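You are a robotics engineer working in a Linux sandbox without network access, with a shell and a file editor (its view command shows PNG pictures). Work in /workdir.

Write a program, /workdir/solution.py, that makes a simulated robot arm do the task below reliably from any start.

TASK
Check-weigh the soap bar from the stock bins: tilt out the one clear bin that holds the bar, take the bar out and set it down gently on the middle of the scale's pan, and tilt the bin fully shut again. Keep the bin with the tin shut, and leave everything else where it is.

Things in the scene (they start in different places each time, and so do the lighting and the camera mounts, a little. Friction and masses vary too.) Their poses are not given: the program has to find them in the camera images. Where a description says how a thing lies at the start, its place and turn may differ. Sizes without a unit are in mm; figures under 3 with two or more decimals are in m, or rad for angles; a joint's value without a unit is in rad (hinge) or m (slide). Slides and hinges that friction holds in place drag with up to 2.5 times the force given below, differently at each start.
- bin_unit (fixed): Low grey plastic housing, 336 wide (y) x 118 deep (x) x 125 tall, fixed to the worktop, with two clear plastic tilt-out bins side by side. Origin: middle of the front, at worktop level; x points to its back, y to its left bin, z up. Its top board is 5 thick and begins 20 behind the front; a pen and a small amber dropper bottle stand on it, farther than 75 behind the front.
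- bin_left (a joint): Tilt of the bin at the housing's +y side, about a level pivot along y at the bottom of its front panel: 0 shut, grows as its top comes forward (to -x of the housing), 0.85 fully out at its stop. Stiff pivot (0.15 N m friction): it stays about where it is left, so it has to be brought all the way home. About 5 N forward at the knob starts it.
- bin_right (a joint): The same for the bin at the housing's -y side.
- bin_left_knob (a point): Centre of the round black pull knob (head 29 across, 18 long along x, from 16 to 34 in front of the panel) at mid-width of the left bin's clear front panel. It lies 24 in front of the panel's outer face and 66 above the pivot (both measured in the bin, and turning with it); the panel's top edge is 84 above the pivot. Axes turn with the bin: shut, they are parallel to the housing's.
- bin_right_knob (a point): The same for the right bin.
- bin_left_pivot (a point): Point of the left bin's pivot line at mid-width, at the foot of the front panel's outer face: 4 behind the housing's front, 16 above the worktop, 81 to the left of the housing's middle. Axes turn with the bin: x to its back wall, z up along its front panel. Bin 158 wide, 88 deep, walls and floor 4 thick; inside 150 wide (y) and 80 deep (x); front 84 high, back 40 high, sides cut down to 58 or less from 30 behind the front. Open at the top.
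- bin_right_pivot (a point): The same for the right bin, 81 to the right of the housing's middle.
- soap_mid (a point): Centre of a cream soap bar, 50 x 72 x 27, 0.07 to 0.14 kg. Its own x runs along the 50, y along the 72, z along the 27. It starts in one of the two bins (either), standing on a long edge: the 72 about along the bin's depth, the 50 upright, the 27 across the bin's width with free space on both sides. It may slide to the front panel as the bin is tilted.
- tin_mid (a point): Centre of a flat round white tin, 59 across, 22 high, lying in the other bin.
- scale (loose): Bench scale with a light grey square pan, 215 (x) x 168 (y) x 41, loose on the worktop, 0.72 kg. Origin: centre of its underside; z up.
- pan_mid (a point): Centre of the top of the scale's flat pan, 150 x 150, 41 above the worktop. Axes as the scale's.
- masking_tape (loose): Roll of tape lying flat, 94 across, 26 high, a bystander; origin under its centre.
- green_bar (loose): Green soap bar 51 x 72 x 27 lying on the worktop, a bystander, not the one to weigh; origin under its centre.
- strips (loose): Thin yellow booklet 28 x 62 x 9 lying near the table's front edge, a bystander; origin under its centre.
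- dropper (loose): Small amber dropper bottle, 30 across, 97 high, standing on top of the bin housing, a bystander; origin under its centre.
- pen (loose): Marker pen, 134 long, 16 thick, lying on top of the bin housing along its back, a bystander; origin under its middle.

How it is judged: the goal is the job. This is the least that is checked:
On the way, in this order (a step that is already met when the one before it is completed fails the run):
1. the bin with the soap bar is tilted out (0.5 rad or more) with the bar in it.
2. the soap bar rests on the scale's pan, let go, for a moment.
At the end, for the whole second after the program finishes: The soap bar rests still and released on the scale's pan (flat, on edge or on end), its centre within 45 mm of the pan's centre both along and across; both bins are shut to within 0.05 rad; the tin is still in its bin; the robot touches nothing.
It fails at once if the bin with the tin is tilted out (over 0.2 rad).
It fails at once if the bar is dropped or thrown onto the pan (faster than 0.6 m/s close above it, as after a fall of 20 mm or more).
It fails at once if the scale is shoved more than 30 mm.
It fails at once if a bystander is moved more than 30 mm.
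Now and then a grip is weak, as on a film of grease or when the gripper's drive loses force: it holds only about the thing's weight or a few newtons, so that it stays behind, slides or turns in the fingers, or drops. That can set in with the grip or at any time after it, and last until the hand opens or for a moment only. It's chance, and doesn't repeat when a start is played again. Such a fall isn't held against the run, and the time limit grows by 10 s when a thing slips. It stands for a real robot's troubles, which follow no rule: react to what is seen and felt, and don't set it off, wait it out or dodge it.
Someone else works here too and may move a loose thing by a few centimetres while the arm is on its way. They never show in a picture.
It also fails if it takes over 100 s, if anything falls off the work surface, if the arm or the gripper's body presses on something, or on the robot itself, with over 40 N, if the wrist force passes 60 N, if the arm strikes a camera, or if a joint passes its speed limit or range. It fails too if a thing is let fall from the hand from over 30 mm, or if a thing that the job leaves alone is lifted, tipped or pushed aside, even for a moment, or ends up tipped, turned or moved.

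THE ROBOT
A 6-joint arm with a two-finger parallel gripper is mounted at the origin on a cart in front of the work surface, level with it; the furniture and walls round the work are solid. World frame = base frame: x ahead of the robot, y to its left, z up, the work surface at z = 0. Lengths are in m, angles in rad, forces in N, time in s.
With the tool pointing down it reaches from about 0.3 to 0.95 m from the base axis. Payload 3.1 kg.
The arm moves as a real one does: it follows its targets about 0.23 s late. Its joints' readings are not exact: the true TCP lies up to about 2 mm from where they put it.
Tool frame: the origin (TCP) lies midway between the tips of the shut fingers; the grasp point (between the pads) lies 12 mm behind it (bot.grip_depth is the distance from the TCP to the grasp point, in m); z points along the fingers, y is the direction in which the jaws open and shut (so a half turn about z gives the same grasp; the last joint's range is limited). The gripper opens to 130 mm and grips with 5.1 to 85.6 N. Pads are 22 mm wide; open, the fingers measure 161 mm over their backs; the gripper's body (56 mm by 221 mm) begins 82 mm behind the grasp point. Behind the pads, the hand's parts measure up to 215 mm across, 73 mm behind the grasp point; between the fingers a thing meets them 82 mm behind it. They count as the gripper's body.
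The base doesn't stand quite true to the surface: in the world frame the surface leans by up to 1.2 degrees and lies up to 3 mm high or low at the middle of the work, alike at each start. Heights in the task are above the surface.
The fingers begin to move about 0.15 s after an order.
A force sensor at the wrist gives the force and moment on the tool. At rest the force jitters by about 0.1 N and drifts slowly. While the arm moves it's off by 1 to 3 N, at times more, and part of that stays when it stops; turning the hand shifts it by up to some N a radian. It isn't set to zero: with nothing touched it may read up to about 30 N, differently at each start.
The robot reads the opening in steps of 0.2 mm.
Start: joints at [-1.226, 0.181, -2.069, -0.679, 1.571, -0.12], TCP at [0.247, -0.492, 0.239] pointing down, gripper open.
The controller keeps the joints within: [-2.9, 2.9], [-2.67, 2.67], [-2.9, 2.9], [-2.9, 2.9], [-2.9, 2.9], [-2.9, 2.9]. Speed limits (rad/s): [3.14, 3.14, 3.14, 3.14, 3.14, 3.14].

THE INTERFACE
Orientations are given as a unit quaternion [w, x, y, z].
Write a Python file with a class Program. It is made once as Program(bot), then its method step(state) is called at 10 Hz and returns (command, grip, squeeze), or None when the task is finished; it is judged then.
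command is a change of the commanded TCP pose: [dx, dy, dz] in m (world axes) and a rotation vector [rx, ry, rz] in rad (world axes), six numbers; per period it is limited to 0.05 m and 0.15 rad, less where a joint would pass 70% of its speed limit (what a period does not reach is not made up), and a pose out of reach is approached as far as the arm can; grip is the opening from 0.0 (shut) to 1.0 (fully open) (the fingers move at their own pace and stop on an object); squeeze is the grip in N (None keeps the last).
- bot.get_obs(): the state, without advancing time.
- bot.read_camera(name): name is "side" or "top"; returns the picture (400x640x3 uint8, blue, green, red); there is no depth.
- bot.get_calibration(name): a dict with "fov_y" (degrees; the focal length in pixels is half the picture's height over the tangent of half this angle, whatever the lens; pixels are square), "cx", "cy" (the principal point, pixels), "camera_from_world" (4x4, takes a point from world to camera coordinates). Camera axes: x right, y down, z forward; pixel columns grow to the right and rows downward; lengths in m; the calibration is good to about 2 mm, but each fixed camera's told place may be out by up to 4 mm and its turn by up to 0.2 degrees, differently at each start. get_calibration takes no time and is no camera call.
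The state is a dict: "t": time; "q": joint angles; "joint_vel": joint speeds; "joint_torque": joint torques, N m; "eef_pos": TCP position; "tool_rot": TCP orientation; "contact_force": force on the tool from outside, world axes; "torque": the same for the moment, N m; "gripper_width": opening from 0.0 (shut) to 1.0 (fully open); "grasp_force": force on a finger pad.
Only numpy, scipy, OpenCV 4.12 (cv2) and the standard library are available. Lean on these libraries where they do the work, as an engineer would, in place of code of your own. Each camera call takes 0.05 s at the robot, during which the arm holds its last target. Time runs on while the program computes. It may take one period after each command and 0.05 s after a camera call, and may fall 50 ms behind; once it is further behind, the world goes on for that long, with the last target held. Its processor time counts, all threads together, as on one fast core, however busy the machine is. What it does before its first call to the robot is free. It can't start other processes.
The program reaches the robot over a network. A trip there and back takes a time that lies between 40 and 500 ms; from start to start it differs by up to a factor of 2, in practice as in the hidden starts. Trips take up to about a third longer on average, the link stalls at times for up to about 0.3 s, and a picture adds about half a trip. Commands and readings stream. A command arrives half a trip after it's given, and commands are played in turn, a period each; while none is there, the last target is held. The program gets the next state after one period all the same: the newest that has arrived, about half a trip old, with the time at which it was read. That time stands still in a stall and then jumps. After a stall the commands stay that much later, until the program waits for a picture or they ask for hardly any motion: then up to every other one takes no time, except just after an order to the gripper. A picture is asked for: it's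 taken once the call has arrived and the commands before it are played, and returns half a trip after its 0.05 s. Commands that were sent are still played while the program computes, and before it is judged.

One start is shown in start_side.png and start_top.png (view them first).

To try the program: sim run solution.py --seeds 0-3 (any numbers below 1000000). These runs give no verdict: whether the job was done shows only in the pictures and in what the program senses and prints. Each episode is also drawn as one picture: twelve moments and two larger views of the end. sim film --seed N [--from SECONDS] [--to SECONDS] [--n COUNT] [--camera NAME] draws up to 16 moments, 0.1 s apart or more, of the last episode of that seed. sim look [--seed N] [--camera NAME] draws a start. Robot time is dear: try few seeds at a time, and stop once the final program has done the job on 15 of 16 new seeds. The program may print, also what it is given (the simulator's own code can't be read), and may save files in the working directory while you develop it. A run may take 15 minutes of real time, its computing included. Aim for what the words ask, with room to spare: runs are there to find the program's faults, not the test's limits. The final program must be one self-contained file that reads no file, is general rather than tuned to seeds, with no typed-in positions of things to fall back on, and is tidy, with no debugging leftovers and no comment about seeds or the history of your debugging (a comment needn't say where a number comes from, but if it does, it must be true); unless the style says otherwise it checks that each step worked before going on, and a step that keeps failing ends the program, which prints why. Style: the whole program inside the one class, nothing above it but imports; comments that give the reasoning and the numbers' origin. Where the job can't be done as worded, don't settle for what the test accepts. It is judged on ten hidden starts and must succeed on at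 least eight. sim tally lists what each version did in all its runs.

View /workdir/start_side.png

View /workdir/start_top.png

```bash
cd /workdir; ls -la; sim --help; sim run --help; sim look --help; sim film --help; nproc; python3 -c "import cv2,scipy,numpy;print(cv2.__version__,scipy.__version__,numpy.__version__)"
```

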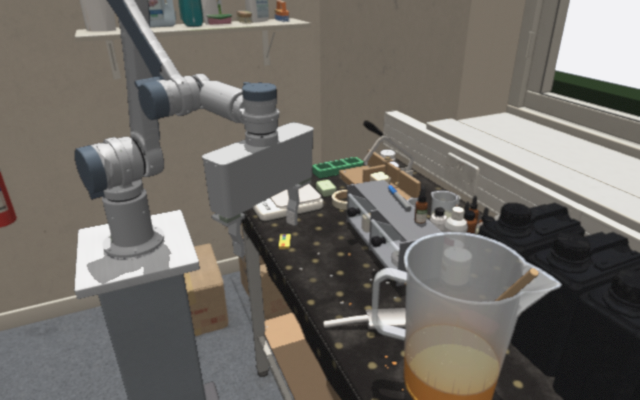

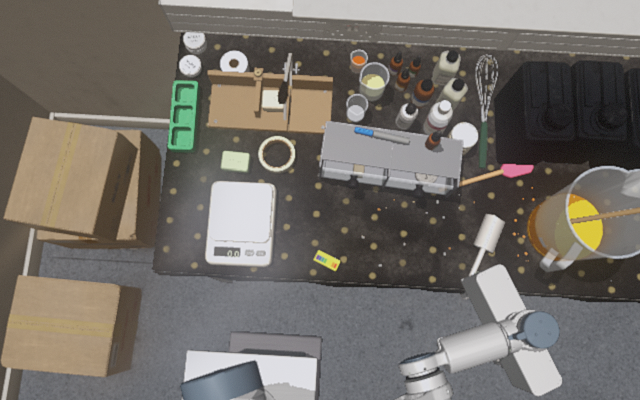

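```text
total 688
drwxr-xr-x  3 agent agent   4096 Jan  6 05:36 .
drwxr-xr-x 23 root  root    4096 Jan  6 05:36 ..
drwxr-xr-x  2 agent agent   4096 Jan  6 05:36 pics
-rw-r--r--  1 agent agent 301336 Jan  1  1970 start_side.png
-rw-r--r--  1 agent agent 386301 Jan  1  1970 start_top.png
usage: sim [-h] {run,look,film,tally} ...

positional arguments:
  {run,look,film,tally}

options:
  -h, --help            show this help message and exit
usage: sim run [-h] [--seeds SEEDS] [--film] program

positional arguments:
  program

options:
  -h, --help     show this help message and exit
  --seeds SEEDS
  --film
usage: sim look [-h] [--seed SEED] [--camera CAMERA]

options:
  -h, --help       show this help message and exit
  --seed SEED
  --camera CAMERA
usage: sim film [-h] [--seed SEED] [--from START] [--to STOP] [--n N]
                [--camera CAMERA]

options:
  -h, --help       show this help message and exit
  --seed SEED
  --from START
  --to STOP
  --n N
  --camera CAMERA
4
4.12.0 1.16.1 2.3.5
```

```bash
cd /workdir; for s in 0 1 2 3 4 5; do sim look --seed $s; done; ls pics; sim tally
```

```text
picture: /workdir/pics/look_1.png
picture: /workdir/pics/look_2.png
picture: /workdir/pics/look_3.png
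picture: /workdir/pics/look_4.png
picture: /workdir/pics/look_5.png
picture: /workdir/pics/look_6.png
look_1.png
look_2.png
look_3.png
look_4.png
look_5.png
look_6.png
no runs yet
```

View /workdir/pics/look_1.png

```bash
cd /workdir; python3 -c "
import cv2
print(cv2.imread('pics/look_1.png').shape)"
```

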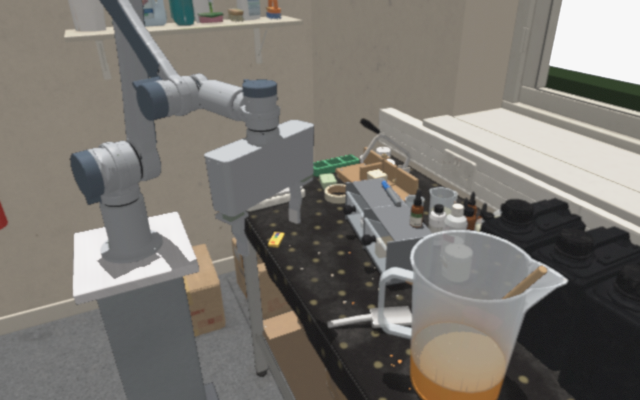

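```text
(400, 640, 3)
```

```bash
cd /workdir; mkdir -p data; cat > cap.py <<'E'
import numpy as np, cv2, pickle, os, glob
class Program:
    def __init__(s, bot):
        s.bot=bot
    def step(s, st):
        b=s.bot
        d={'st':st}
        for c in ('top','side'):
            d[c]=b.read_camera(c); d[c+'_cal']=b.get_calibration(c)
        import time
        n='/workdir/data/cap_%d.pkl'%time.time_ns()
        pickle.dump(d,open(n,'wb'))
        print(n, st, d['top_cal'], d['side_cal'], b.grip_depth, [a for a in dir(b) if a[0]!='_'])
        return None
E
time sim run cap.py --seeds 0-1; ls data pics
```

```text
seed 0: ran (1.98 s)
  peaks (forces smoothed over 0.04 s; joint_speed as a share of its limit): {'wrist_N': 0.02, 'joint_speed': 0.0}
  printed:
    /workdir/data/cap_1799213855350148784.pkl {'t': 0.0, 'q': array([-1.22615043,  0.18080234, -2.06936759, -0.67678187,  1.57320507,
           -0.12010763]), 'joint_vel': array([ 2.48634728e-04, -3.56401237e-04, -4.54568779e-04, -7.65108678e-05,
           -6.36783013e-04, -7.61970992e-05]), 'joint_torque': array([-2.03346749e+00, -2.64426027e+01,  1.85005540e+01, -4.47683369e+00,
            1.80974420e-01,  1.15823244e-02]), 'eef_pos': array([ 0.24686685, -0.49085104,  0.23799527]), 'tool_rot': array([-1.74955359e-03,  8.50939234e-01, -5.25261163e-01, -2.62356173e-04]), 'contact_force': array([ 2.56376571,  4.75251619, -7.94929833]), 'torque': array([ 0.14437785, -0.01136034,  0.04034925]), 'grasp_force': 0.0, 'gripper_width': 1.000230096640589} {'fov_y': 39.96118505411303, 'cx': 318.1700807064414, 'cy': 194.87783309164504, 'camera_from_world': array([[ 3.98889917e-03, -9.99991920e-01,  4.98261797e-04,
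            -1.21301748e-01],
           [-9.80268090e-01, -4.00869543e-03, -1.97631985e-01,
             5.41718606e-01],
           [ 1.97632385e-01,  2.99903918e-04, -9.80276160e-01,
             1.30777057e+00],
           [ 0.00000000e+00,  0.00000000e+00,  0.00000000e+00,
             1.00000000e+00]])} {'fov_y': 47.07942678880221, 'cx': 321.82360632901936, 'cy': 196.73036802673647, 'camera_from_world': array([[ 0.90337984, -0.42866916, -0.01214964, -0.52812673],
           [-0.20348534, -0.40354317, -0.89204631,  0.13792795],
           [ 0.37748984,  0.80832893, -0.45178066,  1.27963626],
           [ 0.        ,  0.        ,  0.        ,  1.        ]])} 0.0115 ['PlanningError', 'get_calibration', 'get_obs', 'grip_depth', 'read_camera']
seed 1: ran (2.1 s)
  peaks (forces smoothed over 0.04 s; joint_speed as a share of its limit): {'wrist_N': 0.02, 'joint_speed': 0.0}
  printed:
    /workdir/data/cap_1799213856119493739.pkl {'t': 0.0, 'q': array([-1.22613771,  0.18081399, -2.06938532, -0.67679453,  1.57320866,
           -0.120074  ]), 'joint_vel': array([-3.51119533e-04,  6.63836892e-05, -3.26651535e-04,  2.48353133e-04,
            1.03214589e-03,  6.80555047e-04]), 'joint_torque': array([ -2.02718585, -26.48058775,  18.51489084,  -4.47253184,
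             0.21298425,   0.02697062]), 'eef_pos': array([ 0.24687218, -0.49084274,  0.23798314]), 'tool_rot': array([-1.75616594e-03,  8.50933724e-01, -5.25270066e-01, -2.67816877e-04]), 'contact_force': array([ 0.65936877, -4.65551456, -2.05320136]), 'torque': array([ 0.01456947,  0.00658541, -0.0017007 ]), 'grasp_force': 0.0, 'gripper_width': 1.000230096640589} {'fov_y': 39.96118505411303, 'cx': 318.1700807064414, 'cy': 194.87783309164504, 'camera_from_world': array([[-0.019172  , -0.99981275,  0.00262664, -0.1292988 ],
           [-0.98467377,  0.01842607, -0.17343026,  0.51393426],
           [ 0.17334939, -0.00591139, -0.98484265,  1.31668519],
           [ 0.        ,  0.        ,  0.        ,  1.        ]])} {'fov_y': 47.07942678880221, 'cx': 321.82360632901936, 'cy': 196.73036802673647, 'camera_from_world': array([[ 0.90947529, -0.41575588, -0.00132087, -0.53379646],
           [-0.20119394, -0.43733155, -0.87650563,  0.11237577],
           [ 0.36383471,  0.79742596, -0.4813898 ,  1.28809895],
           [ 0.        ,  0.        ,  0.        ,  1.        ]])} 0.0115 ['PlanningError', 'get_calibration', 'get_obs', 'grip_depth', 'read_camera']
2 run
data:
cap_1799213855350148784.pkl
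cap_1799213856119493739.pkl

pics:
look_1.png
look_2.png
look_3.png
look_4.png
look_5.png
look_6.png

real	0m8.406s
user	0m0.048s
sys	0m0.000s
```

```bash
cd /workdir; sim run cap.py --seeds 2-15 >/dev/null; cat > v.py <<'E'
import pickle,glob,cv2,numpy as np
D=[pickle.load(open(f,'rb')) for f in sorted(glob.glob('data/cap_*'))]
cv2.imwrite('t.png',np.vstack([np.hstack([d['top'][60:320,150:550] for d in D[i:i+4]]) for i in range(0,16,4)]))
cv2.imwrite('s.png',np.vstack([np.hstack([cv2.resize(d['side'][150:300,250:480],None,fx=2,fy=2,interpolation=cv2.INTER_CUBIC) for d in D[i:i+4]]) for i in range(0,16,4)]))
for d in D[:3]:
  for c in('top','side'):
    T=np.linalg.inv(d[c+'_cal']['camera_from_world']);print(c,T[:3,3])
E
python3 v.py
```

View /workdir/t.png

View /workdir/s.png

```text
top [ 0.27305551 -0.11952139  1.38909767]
side [ 0.02211567 -1.20509877  0.69473647]
top [ 0.2753321  -0.13096094  1.38619911]
side [ 0.03942891 -1.19994709  0.71787062]
top [ 0.27513051 -0.13812526  1.40815666]
side [ 0.02164443 -1.20956291  0.70876625]
```

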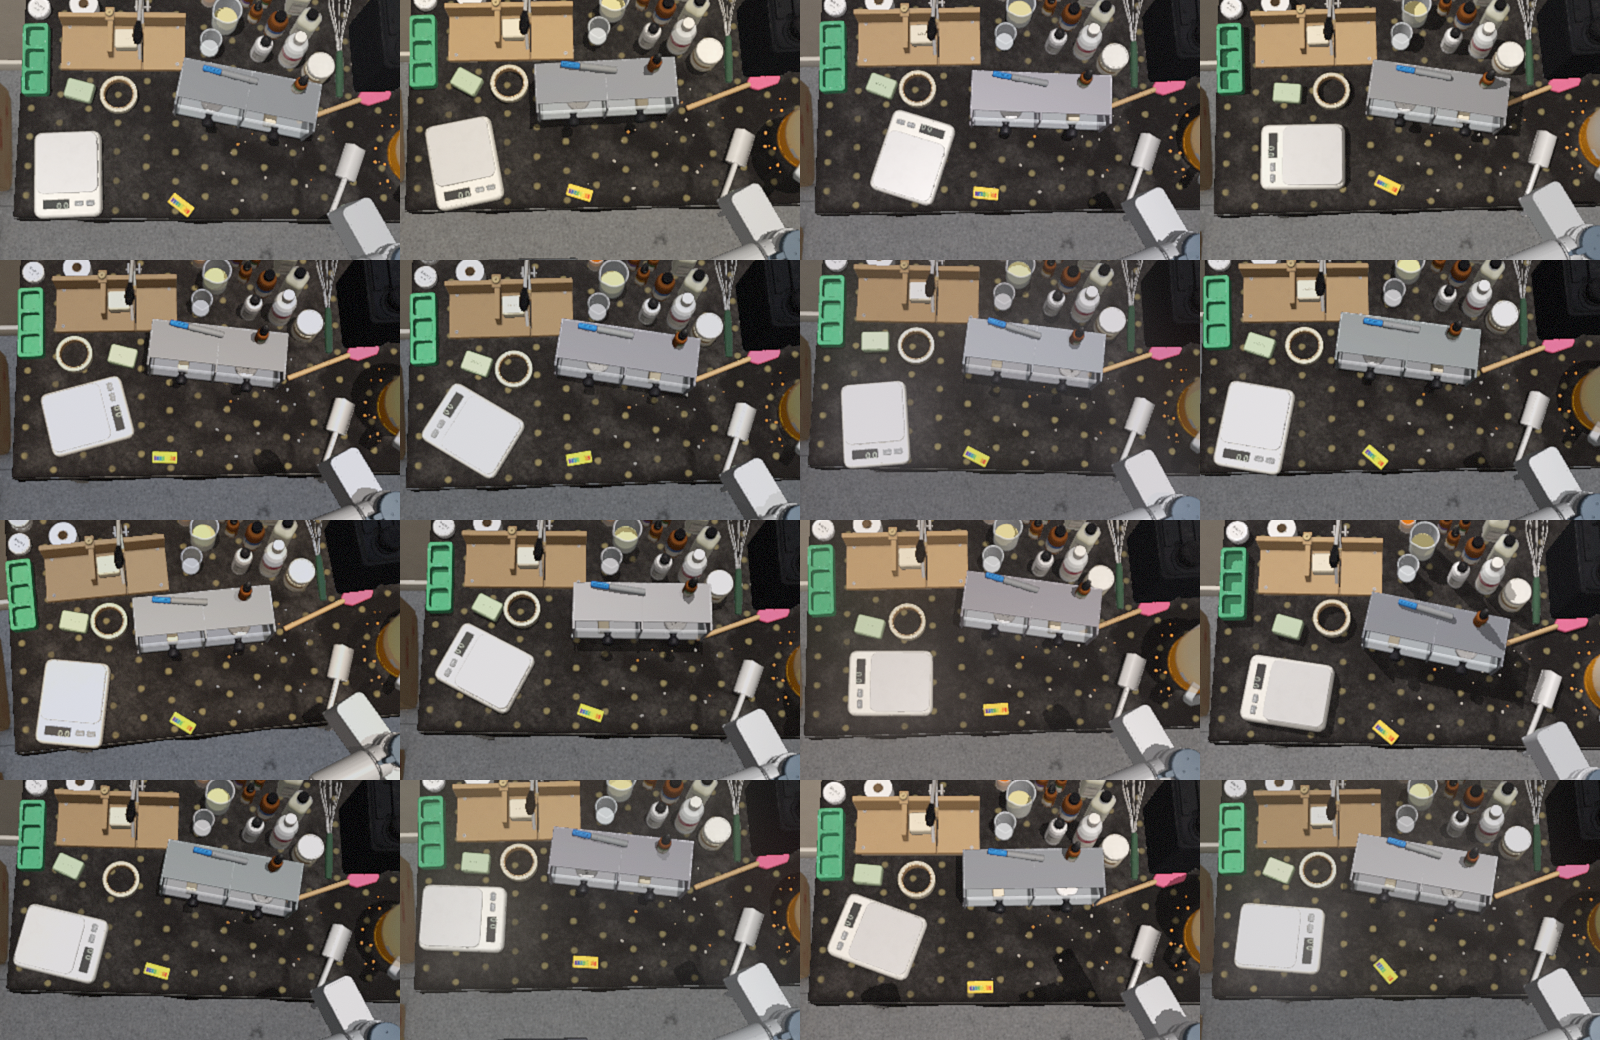

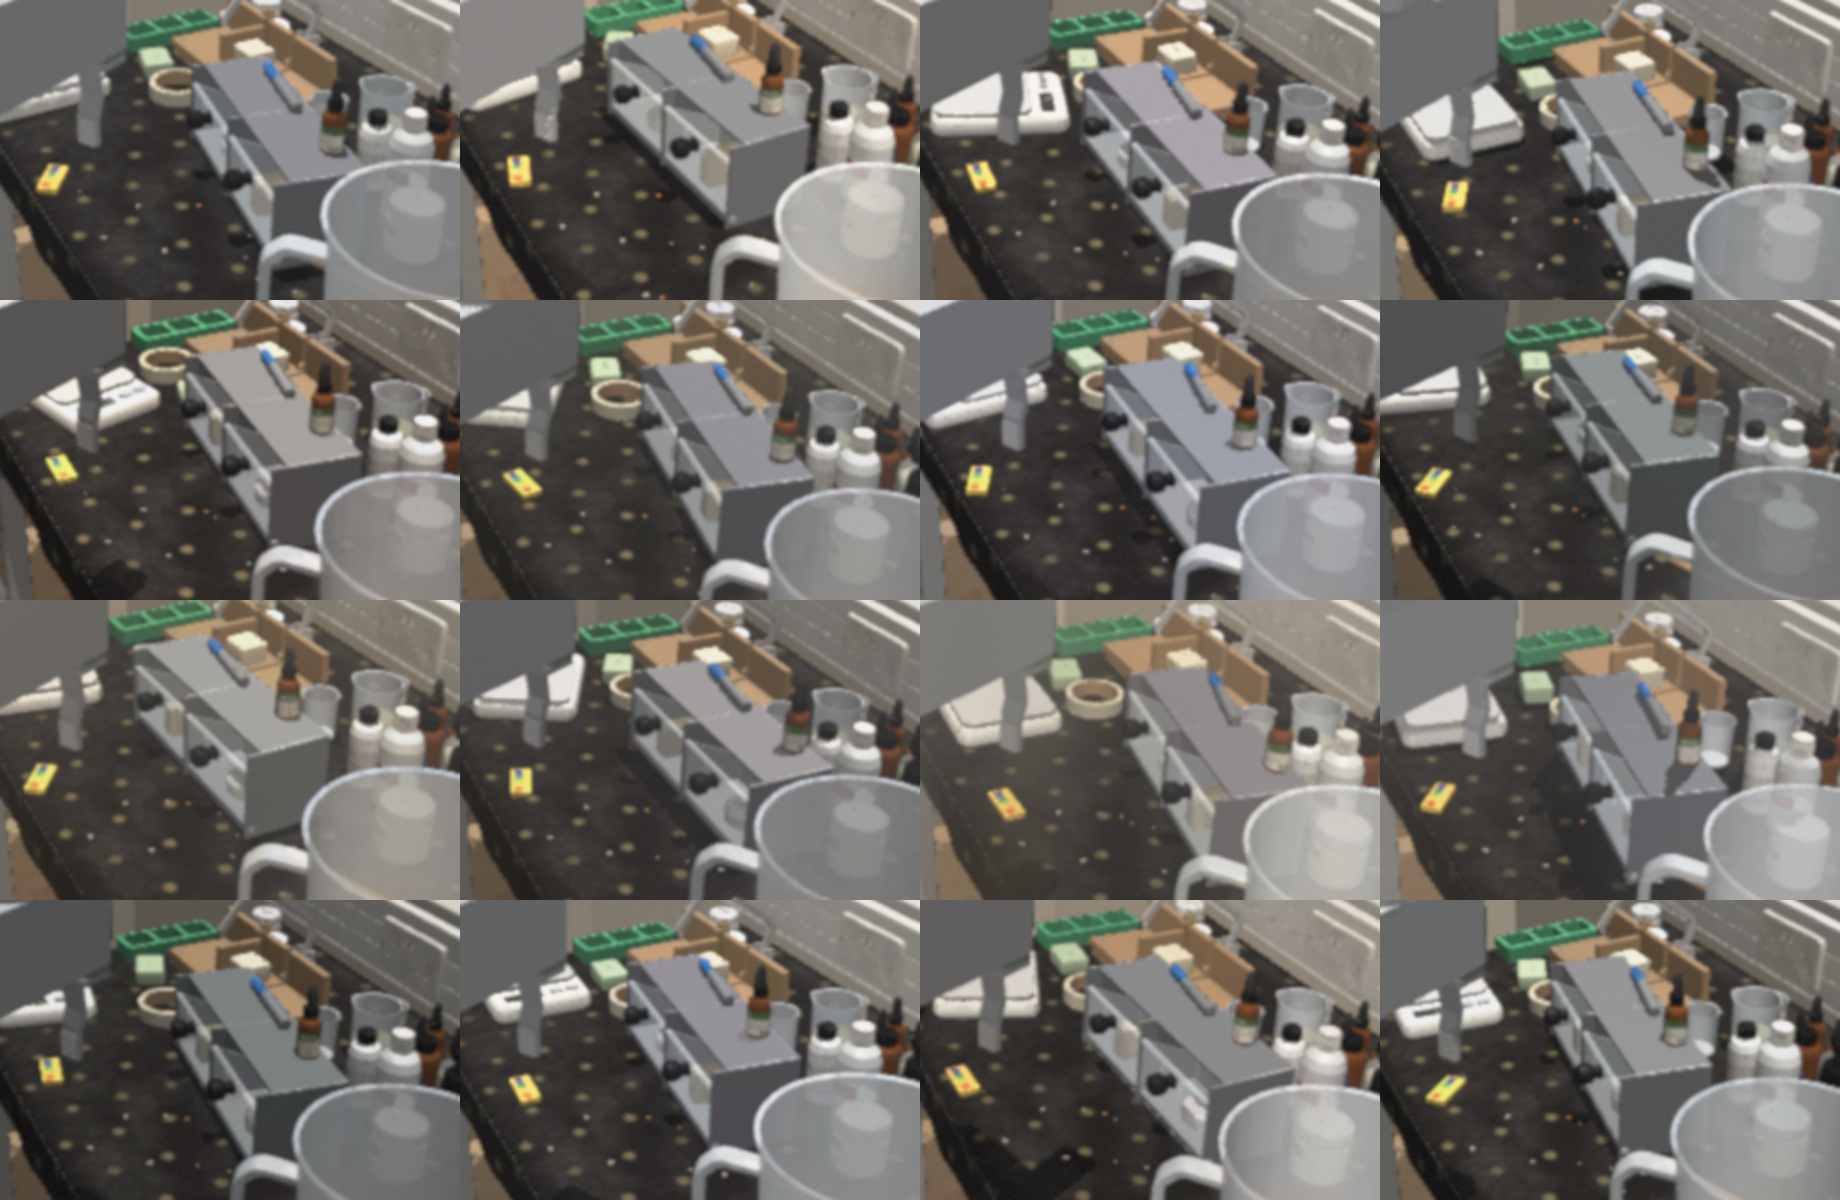

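```bash
cd /workdir; cat > v2.py <<'E'
import pickle,glob,cv2,numpy as np
D=[pickle.load(open(f,'rb')) for f in sorted(glob.glob('data/cap_*'))]
def rect(d,z,x0,x1,y0,y1,res,cam='top'):
    c=d[cam+'_cal'];f=200/np.tan(np.radians(c['fov_y'])/2);T=c['camera_from_world']
    X,Y=np.meshgrid(np.arange(x1,x0,-res),np.arange(y1,y0,-res),indexing='ij')
    P=np.stack([X,Y,0*X+z],-1)@T[:3,:3].T+T[:3,3]
    return cv2.remap(d[cam],(f*P[...,0]/P[...,2]+c['cx']).astype('f4'),(f*P[...,1]/P[...,2]+c['cy']).astype('f4'),cv2.INTER_CUBIC)
cv2.imwrite('t.png',np.vstack([np.hstack([rect(d,.125,.52,.78,-.52,-.06,.0007) for d in D[i:i+3]]) for i in range(0,12,3)]))
E
python3 v2.py
```

View /workdir/t.png

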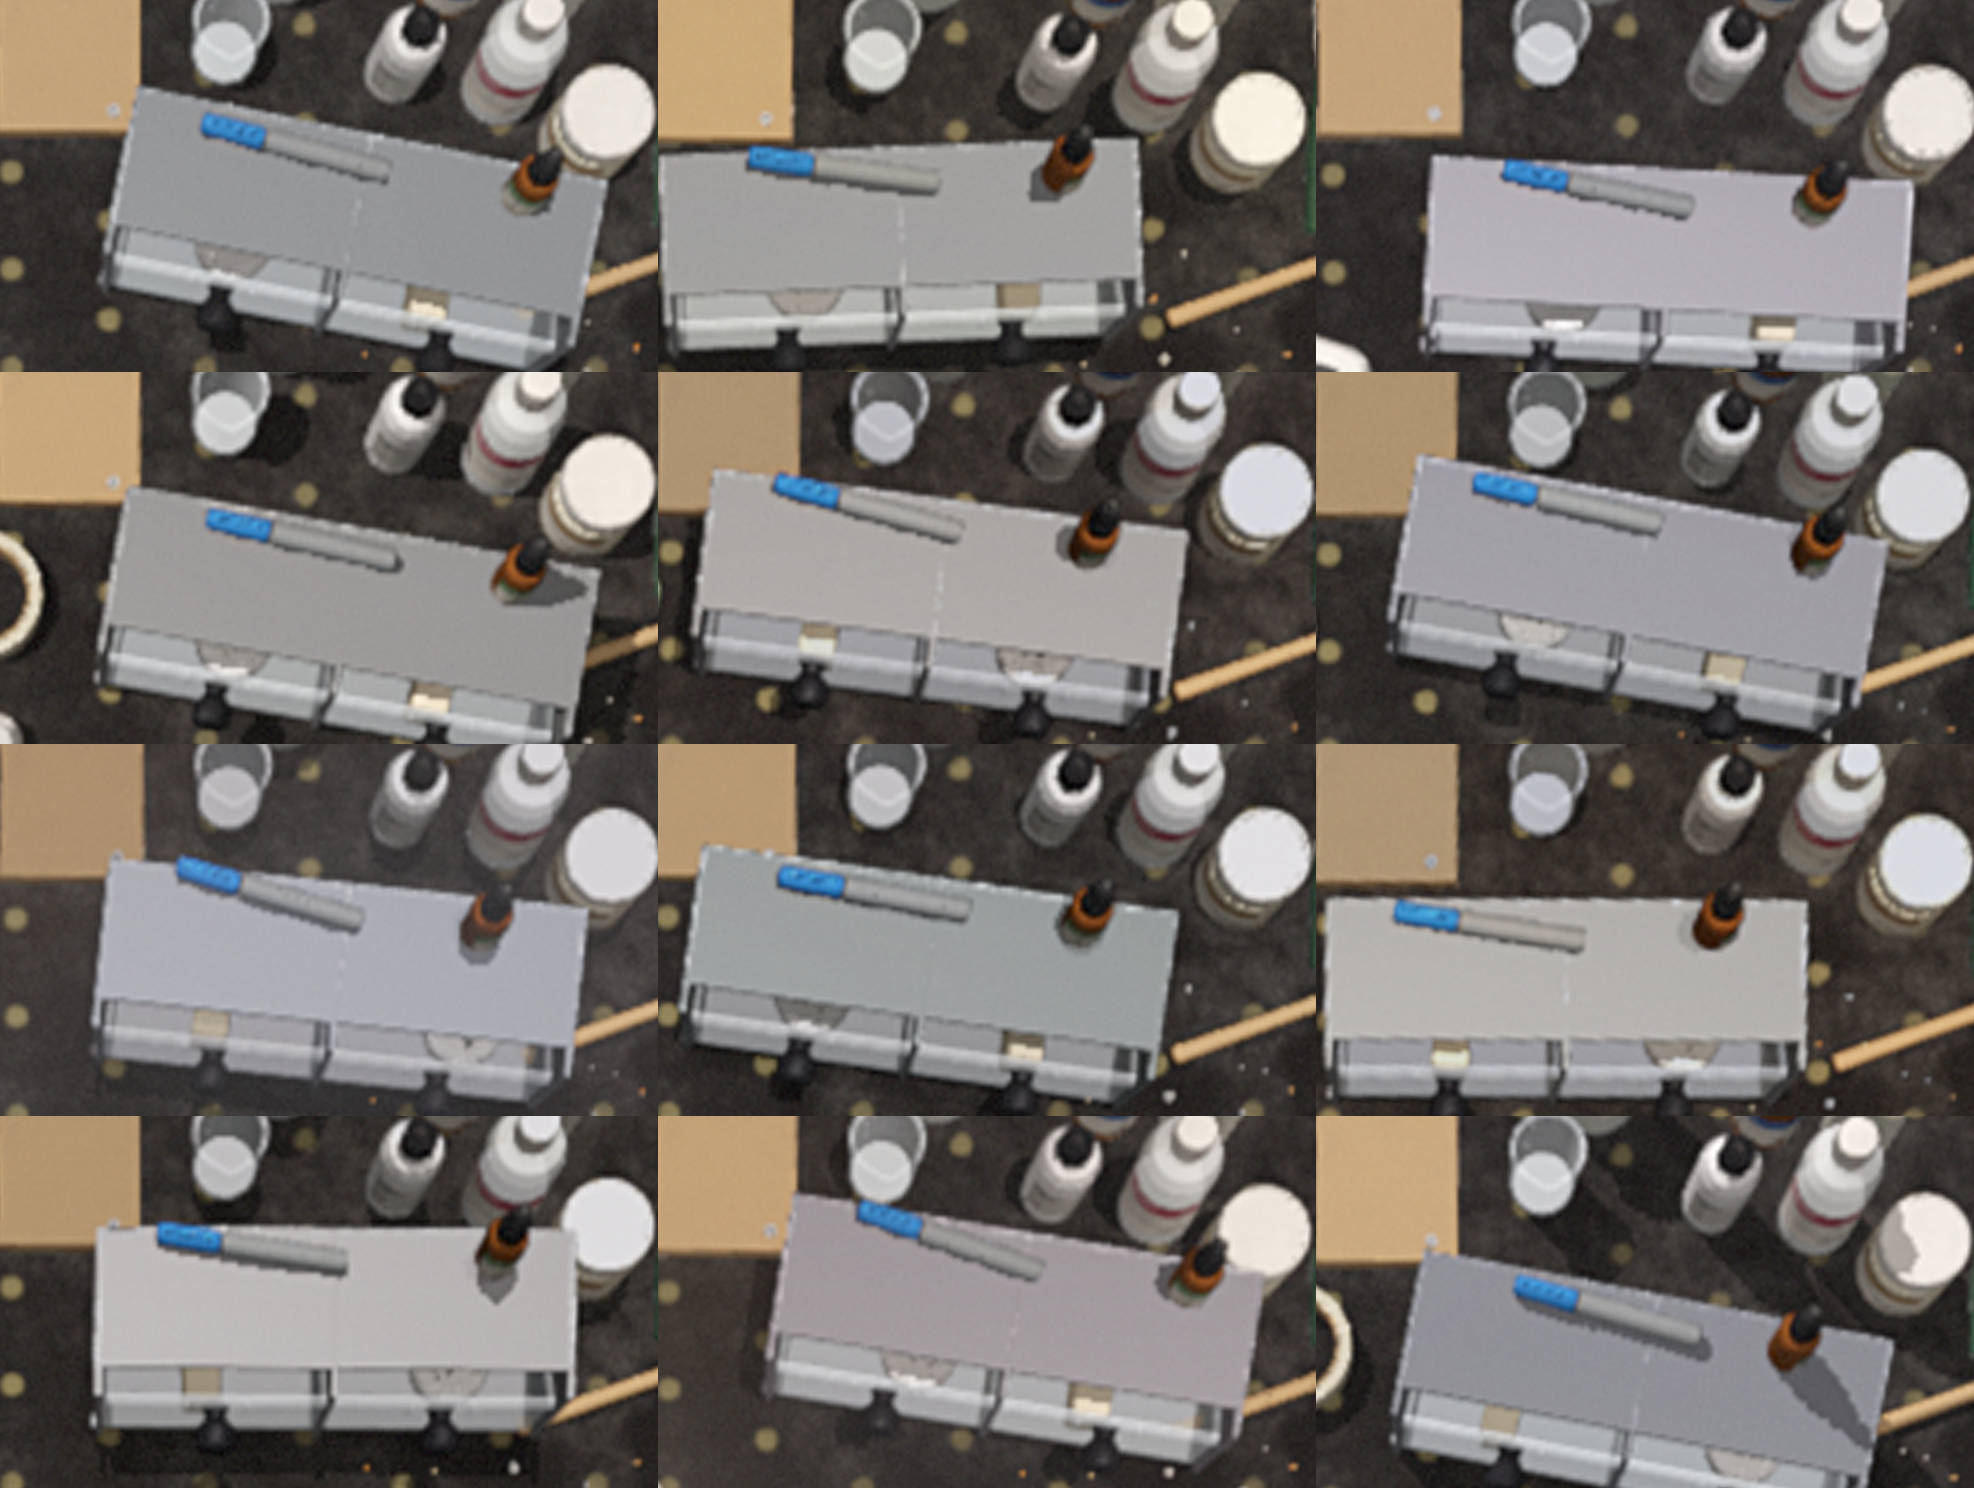

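```bash
cd /workdir; cat > probe.py <<'E'
import numpy as np, pickle
from scipy.spatial.transform import Rotation as R
class Program:
    def __init__(s, bot):
        s.bot=bot; s.g=None; s.grip=0.; s.log=[]
    def step(s, st):
        s.st=st
        if s.g is None:
            s.p=st['eef_pos'].copy(); s.r=R.from_quat(st['tool_rot'],scalar_first=True); s.g=s.run()
        try: p,r=next(s.g)
        except StopIteration:
            pickle.dump(s.log,open('/workdir/data/probe.pkl','wb')); return None
        c=np.r_[p-s.p,(r*s.r.inv()).as_rotvec()]; s.p=p.copy(); s.r=r
        s.log.append((dict(st),s.p.copy(),s.r.as_quat()))
        return c,s.grip,20
    def move(s,p,r,v=.25):
        p=np.array(p,float);p0=s.p.copy();r0=s.r;d=(r*r0.inv()).as_rotvec()
        n=int(max(np.linalg.norm(p-p0)/v,np.linalg.norm(d)/.7)*15)+2
        for i in range(1,n+1):
            a=i/n;a=a*a*(3-2*a); yield p0+a*(p-p0),R.from_rotvec(a*d)*r0
    def wait(s,n):
        for i in range(n): yield s.p,s.r
    def run(s):
        dn=R.from_quat([1,0,0,0])
        yield from s.move([.36,-.33,.2],dn)
        for x,y,z in [(.36,-.33,0),(.49,-.40,0),(.50,-.02,0),(.36,-.0,0),(.44,.155,.041),(.6,-.29,.125)]:
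            yield from s.move([s.p[0],s.p[1],max(z+.04,.08)],dn)
            yield from s.move([x,y,s.p[2]],dn)
            yield from s.move([x,y,z+.011],dn)
            yield from s.wait(8)
            f0=s.st['contact_force'].copy()
            while s.st['contact_force'][2]-f0[2]<3 and s.p[2]>z-.015:
                yield s.p-[0,0,.0004],dn
            print(x,y,z,'hit',s.st['eef_pos'],s.p,s.st['contact_force']-f0)
            yield from s.wait(8)
            print('   rest',s.st['eef_pos'],s.p,s.st['contact_force']-f0)
        yield from s.move([s.p[0],s.p[1],.2],dn)
        t=R.from_euler('y',-.85)*dn
        for p in ([.46,-.37,.15],[.46,-.37,.05],[.44,-.15,.15],[.44,-.15,.05]):
            yield from s.move(p,t); yield from s.wait(8); print(s.st['q'],s.st['eef_pos']-s.p,s.st['contact_force'])
E
sed -i 's/for p in (\[.46,-.37,.15\]/yield from s.move([.45,-.3,.2],dn)\n        for p in ([.46,-.37,.15]/' probe.py
time sim run probe.py --seeds 0
```

```text
seed 0: ran (56.28 s)
  peaks (forces smoothed over 0.04 s; joint_speed as a share of its limit): {'wrist_N': 29.93, 'joint_speed': 0.41}
  printed:
    0.36 -0.33 0 hit [ 0.35973318 -0.33080377  0.00153442] [ 0.36  -0.33  -0.001] [-1.43323387  2.05897739  5.04102269]
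       rest [ 0.35976353 -0.3308272   0.00138422] [ 0.36  -0.33  -0.001] [-9.24697588 10.45511158 26.56610972]
    0.49 -0.4 0 hit [ 0.48973282 -0.40081752  0.00278725] [ 4.9e-01 -4.0e-01  2.0e-04] [-2.52683907  2.24512663  4.79453261]
       rest [ 0.48975455 -0.40083895  0.00262408] [ 4.9e-01 -4.0e-01  2.0e-04] [-11.31203396  10.55772963  21.30089994]
    0.5 -0.02 0 hit [ 0.4997252  -0.02076608  0.00349717] [ 0.5   -0.02   0.001] [-3.09225424  0.20661358  5.15840943]
       rest [ 0.49977054 -0.02078516  0.00334676] [ 0.5   -0.02   0.001] [-13.76443097   2.00523222  24.61410007]
    0.36 -0.0 0 hit [ 0.35970558 -0.00077342  0.00222231] [ 0.36    0.     -0.0006] [-0.7830432   0.2088404   3.40836909]
       rest [ 0.35973133 -0.0007851   0.00208343] [ 0.36    0.     -0.0006] [-5.61761645  0.4656784  22.63741248]
    0.44 0.155 0.041 hit [0.4397024  0.15424193 0.04120499] [0.44   0.155  0.0388] [-2.18525757 -0.84241456  4.18722097]
       rest [0.44094403 0.15458447 0.04109854] [0.44   0.155  0.0388] [-5.80030535 -1.92173964 16.58809752]
    0.6 -0.29 0.125 hit [ 0.5997146  -0.29084898  0.12897765] [ 0.6    -0.29    0.1264] [-2.42705131  0.80057535  3.18487403]
       rest [ 0.59974807 -0.29089475  0.12884154] [ 0.6    -0.29    0.1264] [-12.04705562   6.41871076  15.71860229]
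    [-1.07119794  0.80441405 -2.47569496 -2.21076363  2.29204145 -0.88060327] [0.00068698 0.00070605 0.00072851] [ 2.93530117  5.60663333 -8.2261623 ]
    [-1.07441775  1.12383848 -2.40524671 -2.46384691  2.29242113 -0.88035313] [ 0.0003412  -0.00219031  0.00172103] [ 1.90364026  4.48075196 -8.37738186]
    [-0.76941433  1.00975205 -2.81446283 -2.89894432  2.12452204 -0.58932995] [ 0.02156336 -0.02617545  0.01769876] [ 1.74987081  4.45717938 -8.40963259]
    [-0.76824257  1.20853175 -2.65335171 -2.89939401  2.12559194 -0.60879678] [ 0.0429534  -0.04579428  0.03263233] [ 1.76584724  4.52226333 -8.49305899]
seed 0 drawn, picture: /workdir/pics/film_17_0.png
1 run

real	1m45.245s
user	0m0.032s
sys	0m0.011s
```

View /workdir/pics/film_17_0.png

```bash
cd /workdir; cat > kin.py <<'E'
import pickle,numpy as np
from scipy.spatial.transform import Rotation as R
from scipy.optimize import least_squares
L=pickle.load(open('data/probe.pkl','rb'))
Q=np.array([l[0]['q'] for l in L])[::3];P=np.array([l[0]['eef_pos'] for l in L])[::3];Ro=R.from_quat([l[0]['tool_rot'] for l in L],scalar_first=True)[::3]
import itertools
def fk(q,p,sg):
    d1,a2,a3,d4,d5,d6=p[:6]; q=q*sg+p[6:12]
    r=R.from_euler('z',q[:,0]); x=np.zeros((len(q),3))+[0,0,d1]
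    r=r*R.from_euler('y',q[:,1]); x=x+r.apply([0,0,a2])
    r=r*R.from_euler('y',q[:,2]); x=x+r.apply([0,d4,a3])
    r=r*R.from_euler('y',q[:,3]); x=x+r.apply([0,0,d5])
    r=r*R.from_euler('z',q[:,4]); x=x+r.apply([0,d6,0])
    r=r*R.from_euler('y',q[:,5])*R.from_euler('x',-np.pi/2)
    return x,r
if __name__=='__main__':
  best=[]
  for sg in itertools.product([1],[1],[1,-1],[1,-1],[1,-1],[1,-1]):
    for o in [(0,0),(np.pi,0),(0,np.pi),(np.pi,np.pi)]:
      def res(p):
        x,r=fk(Q[::4],p,np.array(sg)); return np.r_[(x-P[::4]).ravel(),.2*(r*Ro[::4].inv()).as_rotvec().ravel()]
      s=least_squares(res,[.1,.4,.4,-.1,.1,.25,0,0,0,0,*o],max_nfev=30); best.append((s.cost,sg,s.x))
  best.sort(key=lambda b:b[0])
  for b in best[:4]:print(b[0],b[1],b[2].round(4))
  T=np.array([l[0]['t'] for l in L]);
  for l in L[:45]:print(round(l[0]['t'],2),l[0]['eef_pos'].round(4),l[1].round(4),l[0]['contact_force'].round(1),round(l[0]['gripper_width'],3))
E
python3 kin.py
```

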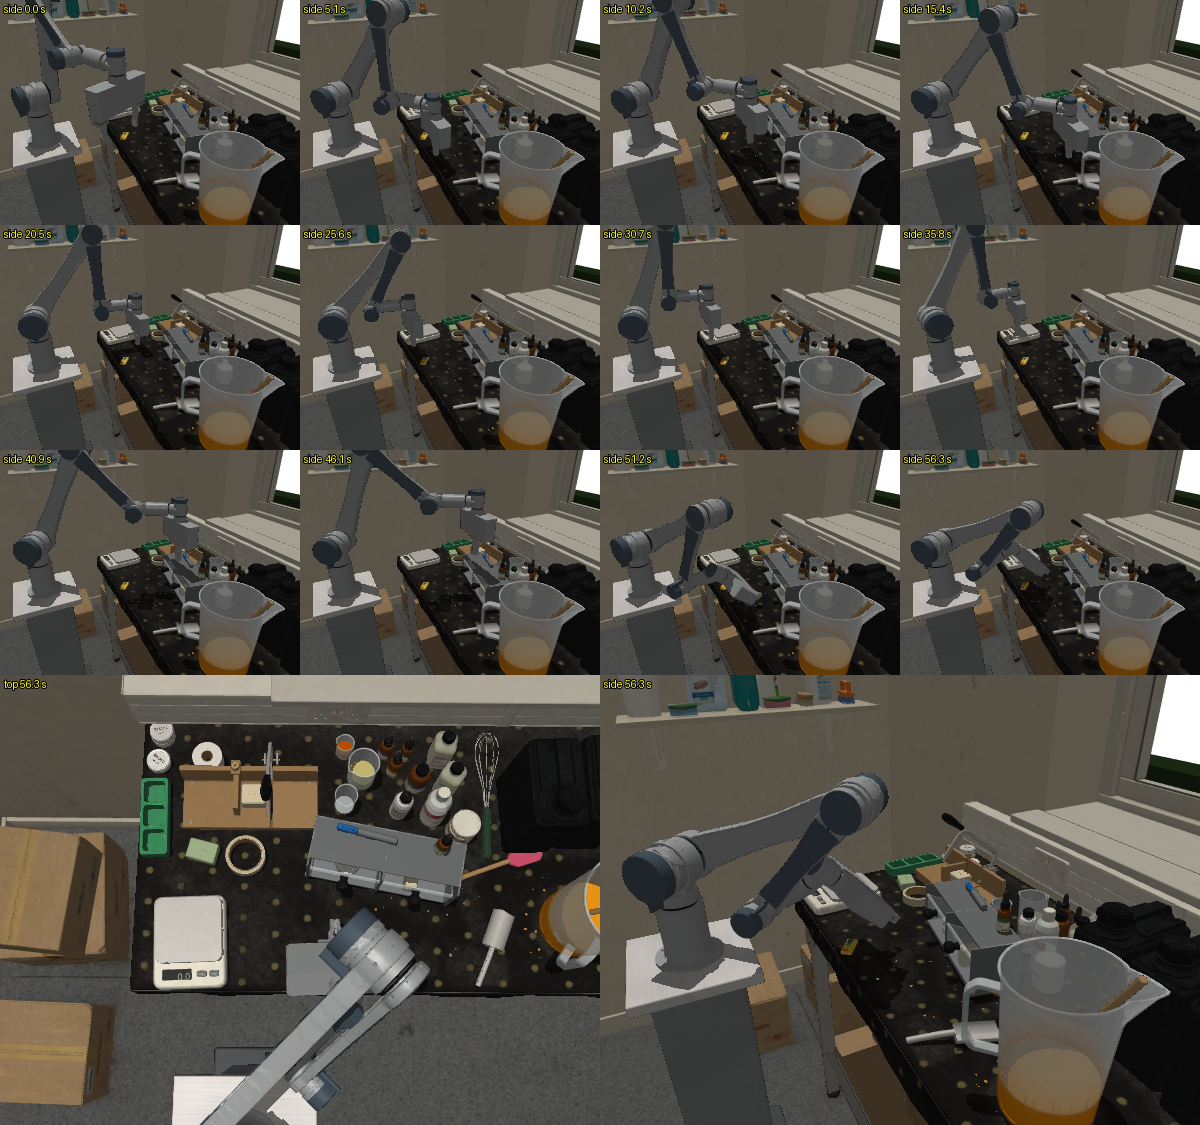

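```text
1.2779061592669185e-30 (1, 1, -1, 1, 1, 1) [ 0.2408  0.4694  0.3492  0.0659  0.19    0.2446 -0.     -0.      0.
 -0.      3.1416 -1.5708]
4.353251928014362e-28 (1, 1, -1, 1, -1, 1) [ 0.2408  0.4694  0.3491  0.0659 -0.19    0.2446 -0.      0.     -0.
  3.1416  3.1416  1.5708]
3.2098669850903365e-23 (1, 1, -1, 1, 1, 1) [ 0.2408  0.4694  0.3491  0.0659  0.19    0.2446  0.      0.      0.
 -0.      3.1416 -1.5708]
2.5446012981147293e-17 (1, 1, -1, 1, 1, 1) [ 0.2408  0.4694  0.3491  0.0659  0.19    0.2446  0.      0.     -0.
 -0.      3.1416  4.7124]
0.0 [ 0.2469 -0.4909  0.238 ] [ 0.2474 -0.4901  0.2378] [ 2.6  4.8 -7.9] 1.0
0.0 [ 0.2469 -0.4909  0.238 ] [ 0.2489 -0.4879  0.2373] [ 2.6  4.8 -7.9] 1.0
0.1 [ 0.2469 -0.4909  0.238 ] [ 0.2514 -0.4845  0.2365] [ 2.6  4.7 -7.9] 1.0
0.19 [ 0.2469 -0.4909  0.238 ] [ 0.2546 -0.4798  0.2354] [ 2.6  4.8 -8. ] 1.0
0.27 [ 0.2469 -0.4909  0.2381] [ 0.2586 -0.4741  0.234 ] [ 2.5  4.6 -8. ] 0.997
0.39 [ 0.2469 -0.4911  0.2386] [ 0.2633 -0.4675  0.2325] [ 2.   4.6 -7.9] 0.788
0.51 [ 0.2477 -0.4902  0.2391] [ 0.2685 -0.4601  0.2307] [ 2.2  4.7 -8. ] 0.525
0.58 [ 0.249  -0.4879  0.2382] [ 0.2742 -0.452   0.2288] [ 1.5  4.8 -8.5] 0.352
0.71 [ 0.2528 -0.4825  0.2366] [ 0.2803 -0.4433  0.2268] [ 1.6  4.4 -7.8] 0.073
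0.79 [ 0.2561 -0.478   0.2355] [ 0.2867 -0.4342  0.2246] [ 1.9  5.  -8.3] 0.012
0.9 [ 0.2609 -0.4713  0.2338] [ 0.2933 -0.4248  0.2224] [ 1.9  4.4 -8.2] 0.004
1.0 [ 0.2659 -0.4643  0.2322] [ 0.3    -0.4152  0.2201] [ 2.2  4.8 -8.4] 0.004
1.08 [ 0.2704 -0.458   0.2307] [ 0.3068 -0.4056  0.2179] [ 1.9  5.2 -7.8] 0.004
1.21 [ 0.2777 -0.4477  0.2283] [ 0.3136 -0.396   0.2156] [ 2.6  5.2 -8.2] 0.004
1.28 [ 0.2824 -0.4411  0.2267] [ 0.3202 -0.3866  0.2134] [ 1.3  4.7 -7.8] 0.004
1.4 [ 0.2902 -0.4303  0.2242] [ 0.3266 -0.3775  0.2112] [ 1.9  5.6 -8.3] 0.004
1.48 [ 0.296  -0.4224  0.2224] [ 0.3327 -0.3689  0.2092] [ 2.1  4.9 -7.8] 0.004
1.59 [ 0.3032 -0.412   0.22  ] [ 0.3384 -0.3608  0.2073] [ 1.5  5.3 -7.7] 0.004
1.7 [ 0.3105 -0.4017  0.2175] [ 0.3436 -0.3533  0.2055] [ 1.6  4.7 -8.1] 0.004
1.77 [ 0.3155 -0.3946  0.2159] [ 0.3482 -0.3467  0.204 ] [ 1.5  5.3 -8.3] 0.004
1.88 [ 0.3225 -0.3846  0.2135] [ 0.3522 -0.341   0.2026] [ 1.9  4.5 -8.3] 0.004
1.98 [ 0.3283 -0.3764  0.2116] [ 0.3555 -0.3364  0.2015] [ 1.7  4.2 -8. ] 0.004
2.11 [ 0.3365 -0.3649  0.209 ] [ 0.3579 -0.3329  0.2007] [ 1.6  4.8 -8. ] 0.004
2.21 [ 0.342  -0.3571  0.2071] [ 0.3595 -0.3308  0.2002] [ 0.5  4.6 -8. ] 0.004
2.29 [ 0.346  -0.3513  0.2059] [ 0.36 -0.33  0.2 ] [ 1.8  4.9 -7.9] 0.004
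2.41 [ 0.3509 -0.3443  0.2044] [ 0.36   -0.33    0.1959] [ 1.8  4.6 -8.3] 0.004
2.5 [ 0.3538 -0.3399  0.2035] [ 0.36   -0.33    0.1849] [ 1.3  4.4 -8.4] 0.004
2.6 [ 0.3563 -0.3361  0.2029] [ 0.36   -0.33    0.1689] [ 1.3  4.3 -8.3] 0.004
2.71 [ 0.3582 -0.3333  0.202 ] [ 0.36 -0.33  0.15] [ 1.3  4.7 -8.4] 0.004
2.8 [ 0.3591 -0.3321  0.2007] [ 0.36 -0.33  0.13] [ 1.6  4.4 -8. ] 0.004
2.91 [ 0.3597 -0.3316  0.196 ] [ 0.36   -0.33    0.1111] [ 1.7  4.2 -7.4] 0.004
3.01 [ 0.3599 -0.3314  0.1868] [ 0.36   -0.33    0.0951] [ 0.6  3.8 -7.3] 0.004
3.09 [ 0.3601 -0.3314  0.1758] [ 0.36   -0.33    0.0841] [ 1.4  5.3 -7.2] 0.004
3.21 [ 0.3603 -0.3316  0.1566] [ 0.36 -0.33  0.08] [ 1.2  3.9 -7.7] 0.004
3.31 [ 0.3603 -0.3316  0.1382] [ 0.36 -0.33  0.08] [ 2.   3.7 -8.2] 0.004
3.4 [ 0.3603 -0.3315  0.1215] [ 0.36 -0.33  0.08] [ 0.9  4.1 -7.8] 0.004
3.51 [ 0.36   -0.3312  0.1041] [ 0.36   -0.33    0.0749] [ 1.9  4.6 -9.1] 0.004
3.6 [ 0.3598 -0.3309  0.0931] [ 0.36   -0.33    0.0621] [ 1.   4.4 -9.4] 0.004
3.7 [ 0.3596 -0.3307  0.0859] [ 0.36   -0.33    0.0455] [ 1.3  4.4 -8.5] 0.004
3.78 [ 0.3597 -0.3308  0.0832] [ 0.36   -0.33    0.0289] [ 1.4  4.2 -8.1] 0.004
3.9 [ 0.3599 -0.3311  0.0807] [ 0.36   -0.33    0.0161] [ 1.4  4.3 -7.9] 0.004
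4.01 [ 0.3601 -0.3312  0.0751] [ 0.36  -0.33   0.011] [ 1.4  4.9 -7.3] 0.004
4.11 [ 0.3602 -0.3313  0.0649] [ 0.36  -0.33   0.011] [ 1.8  4.2 -7.1] 0.004
4.21 [ 0.3603 -0.3314  0.0512] [ 0.36  -0.33   0.011] [ 2.1  4.2 -7.6] 0.004
4.3 [ 0.3602 -0.3313  0.0379] [ 0.36  -0.33   0.011] [ 1.7  4.2 -8.1] 0.004
```

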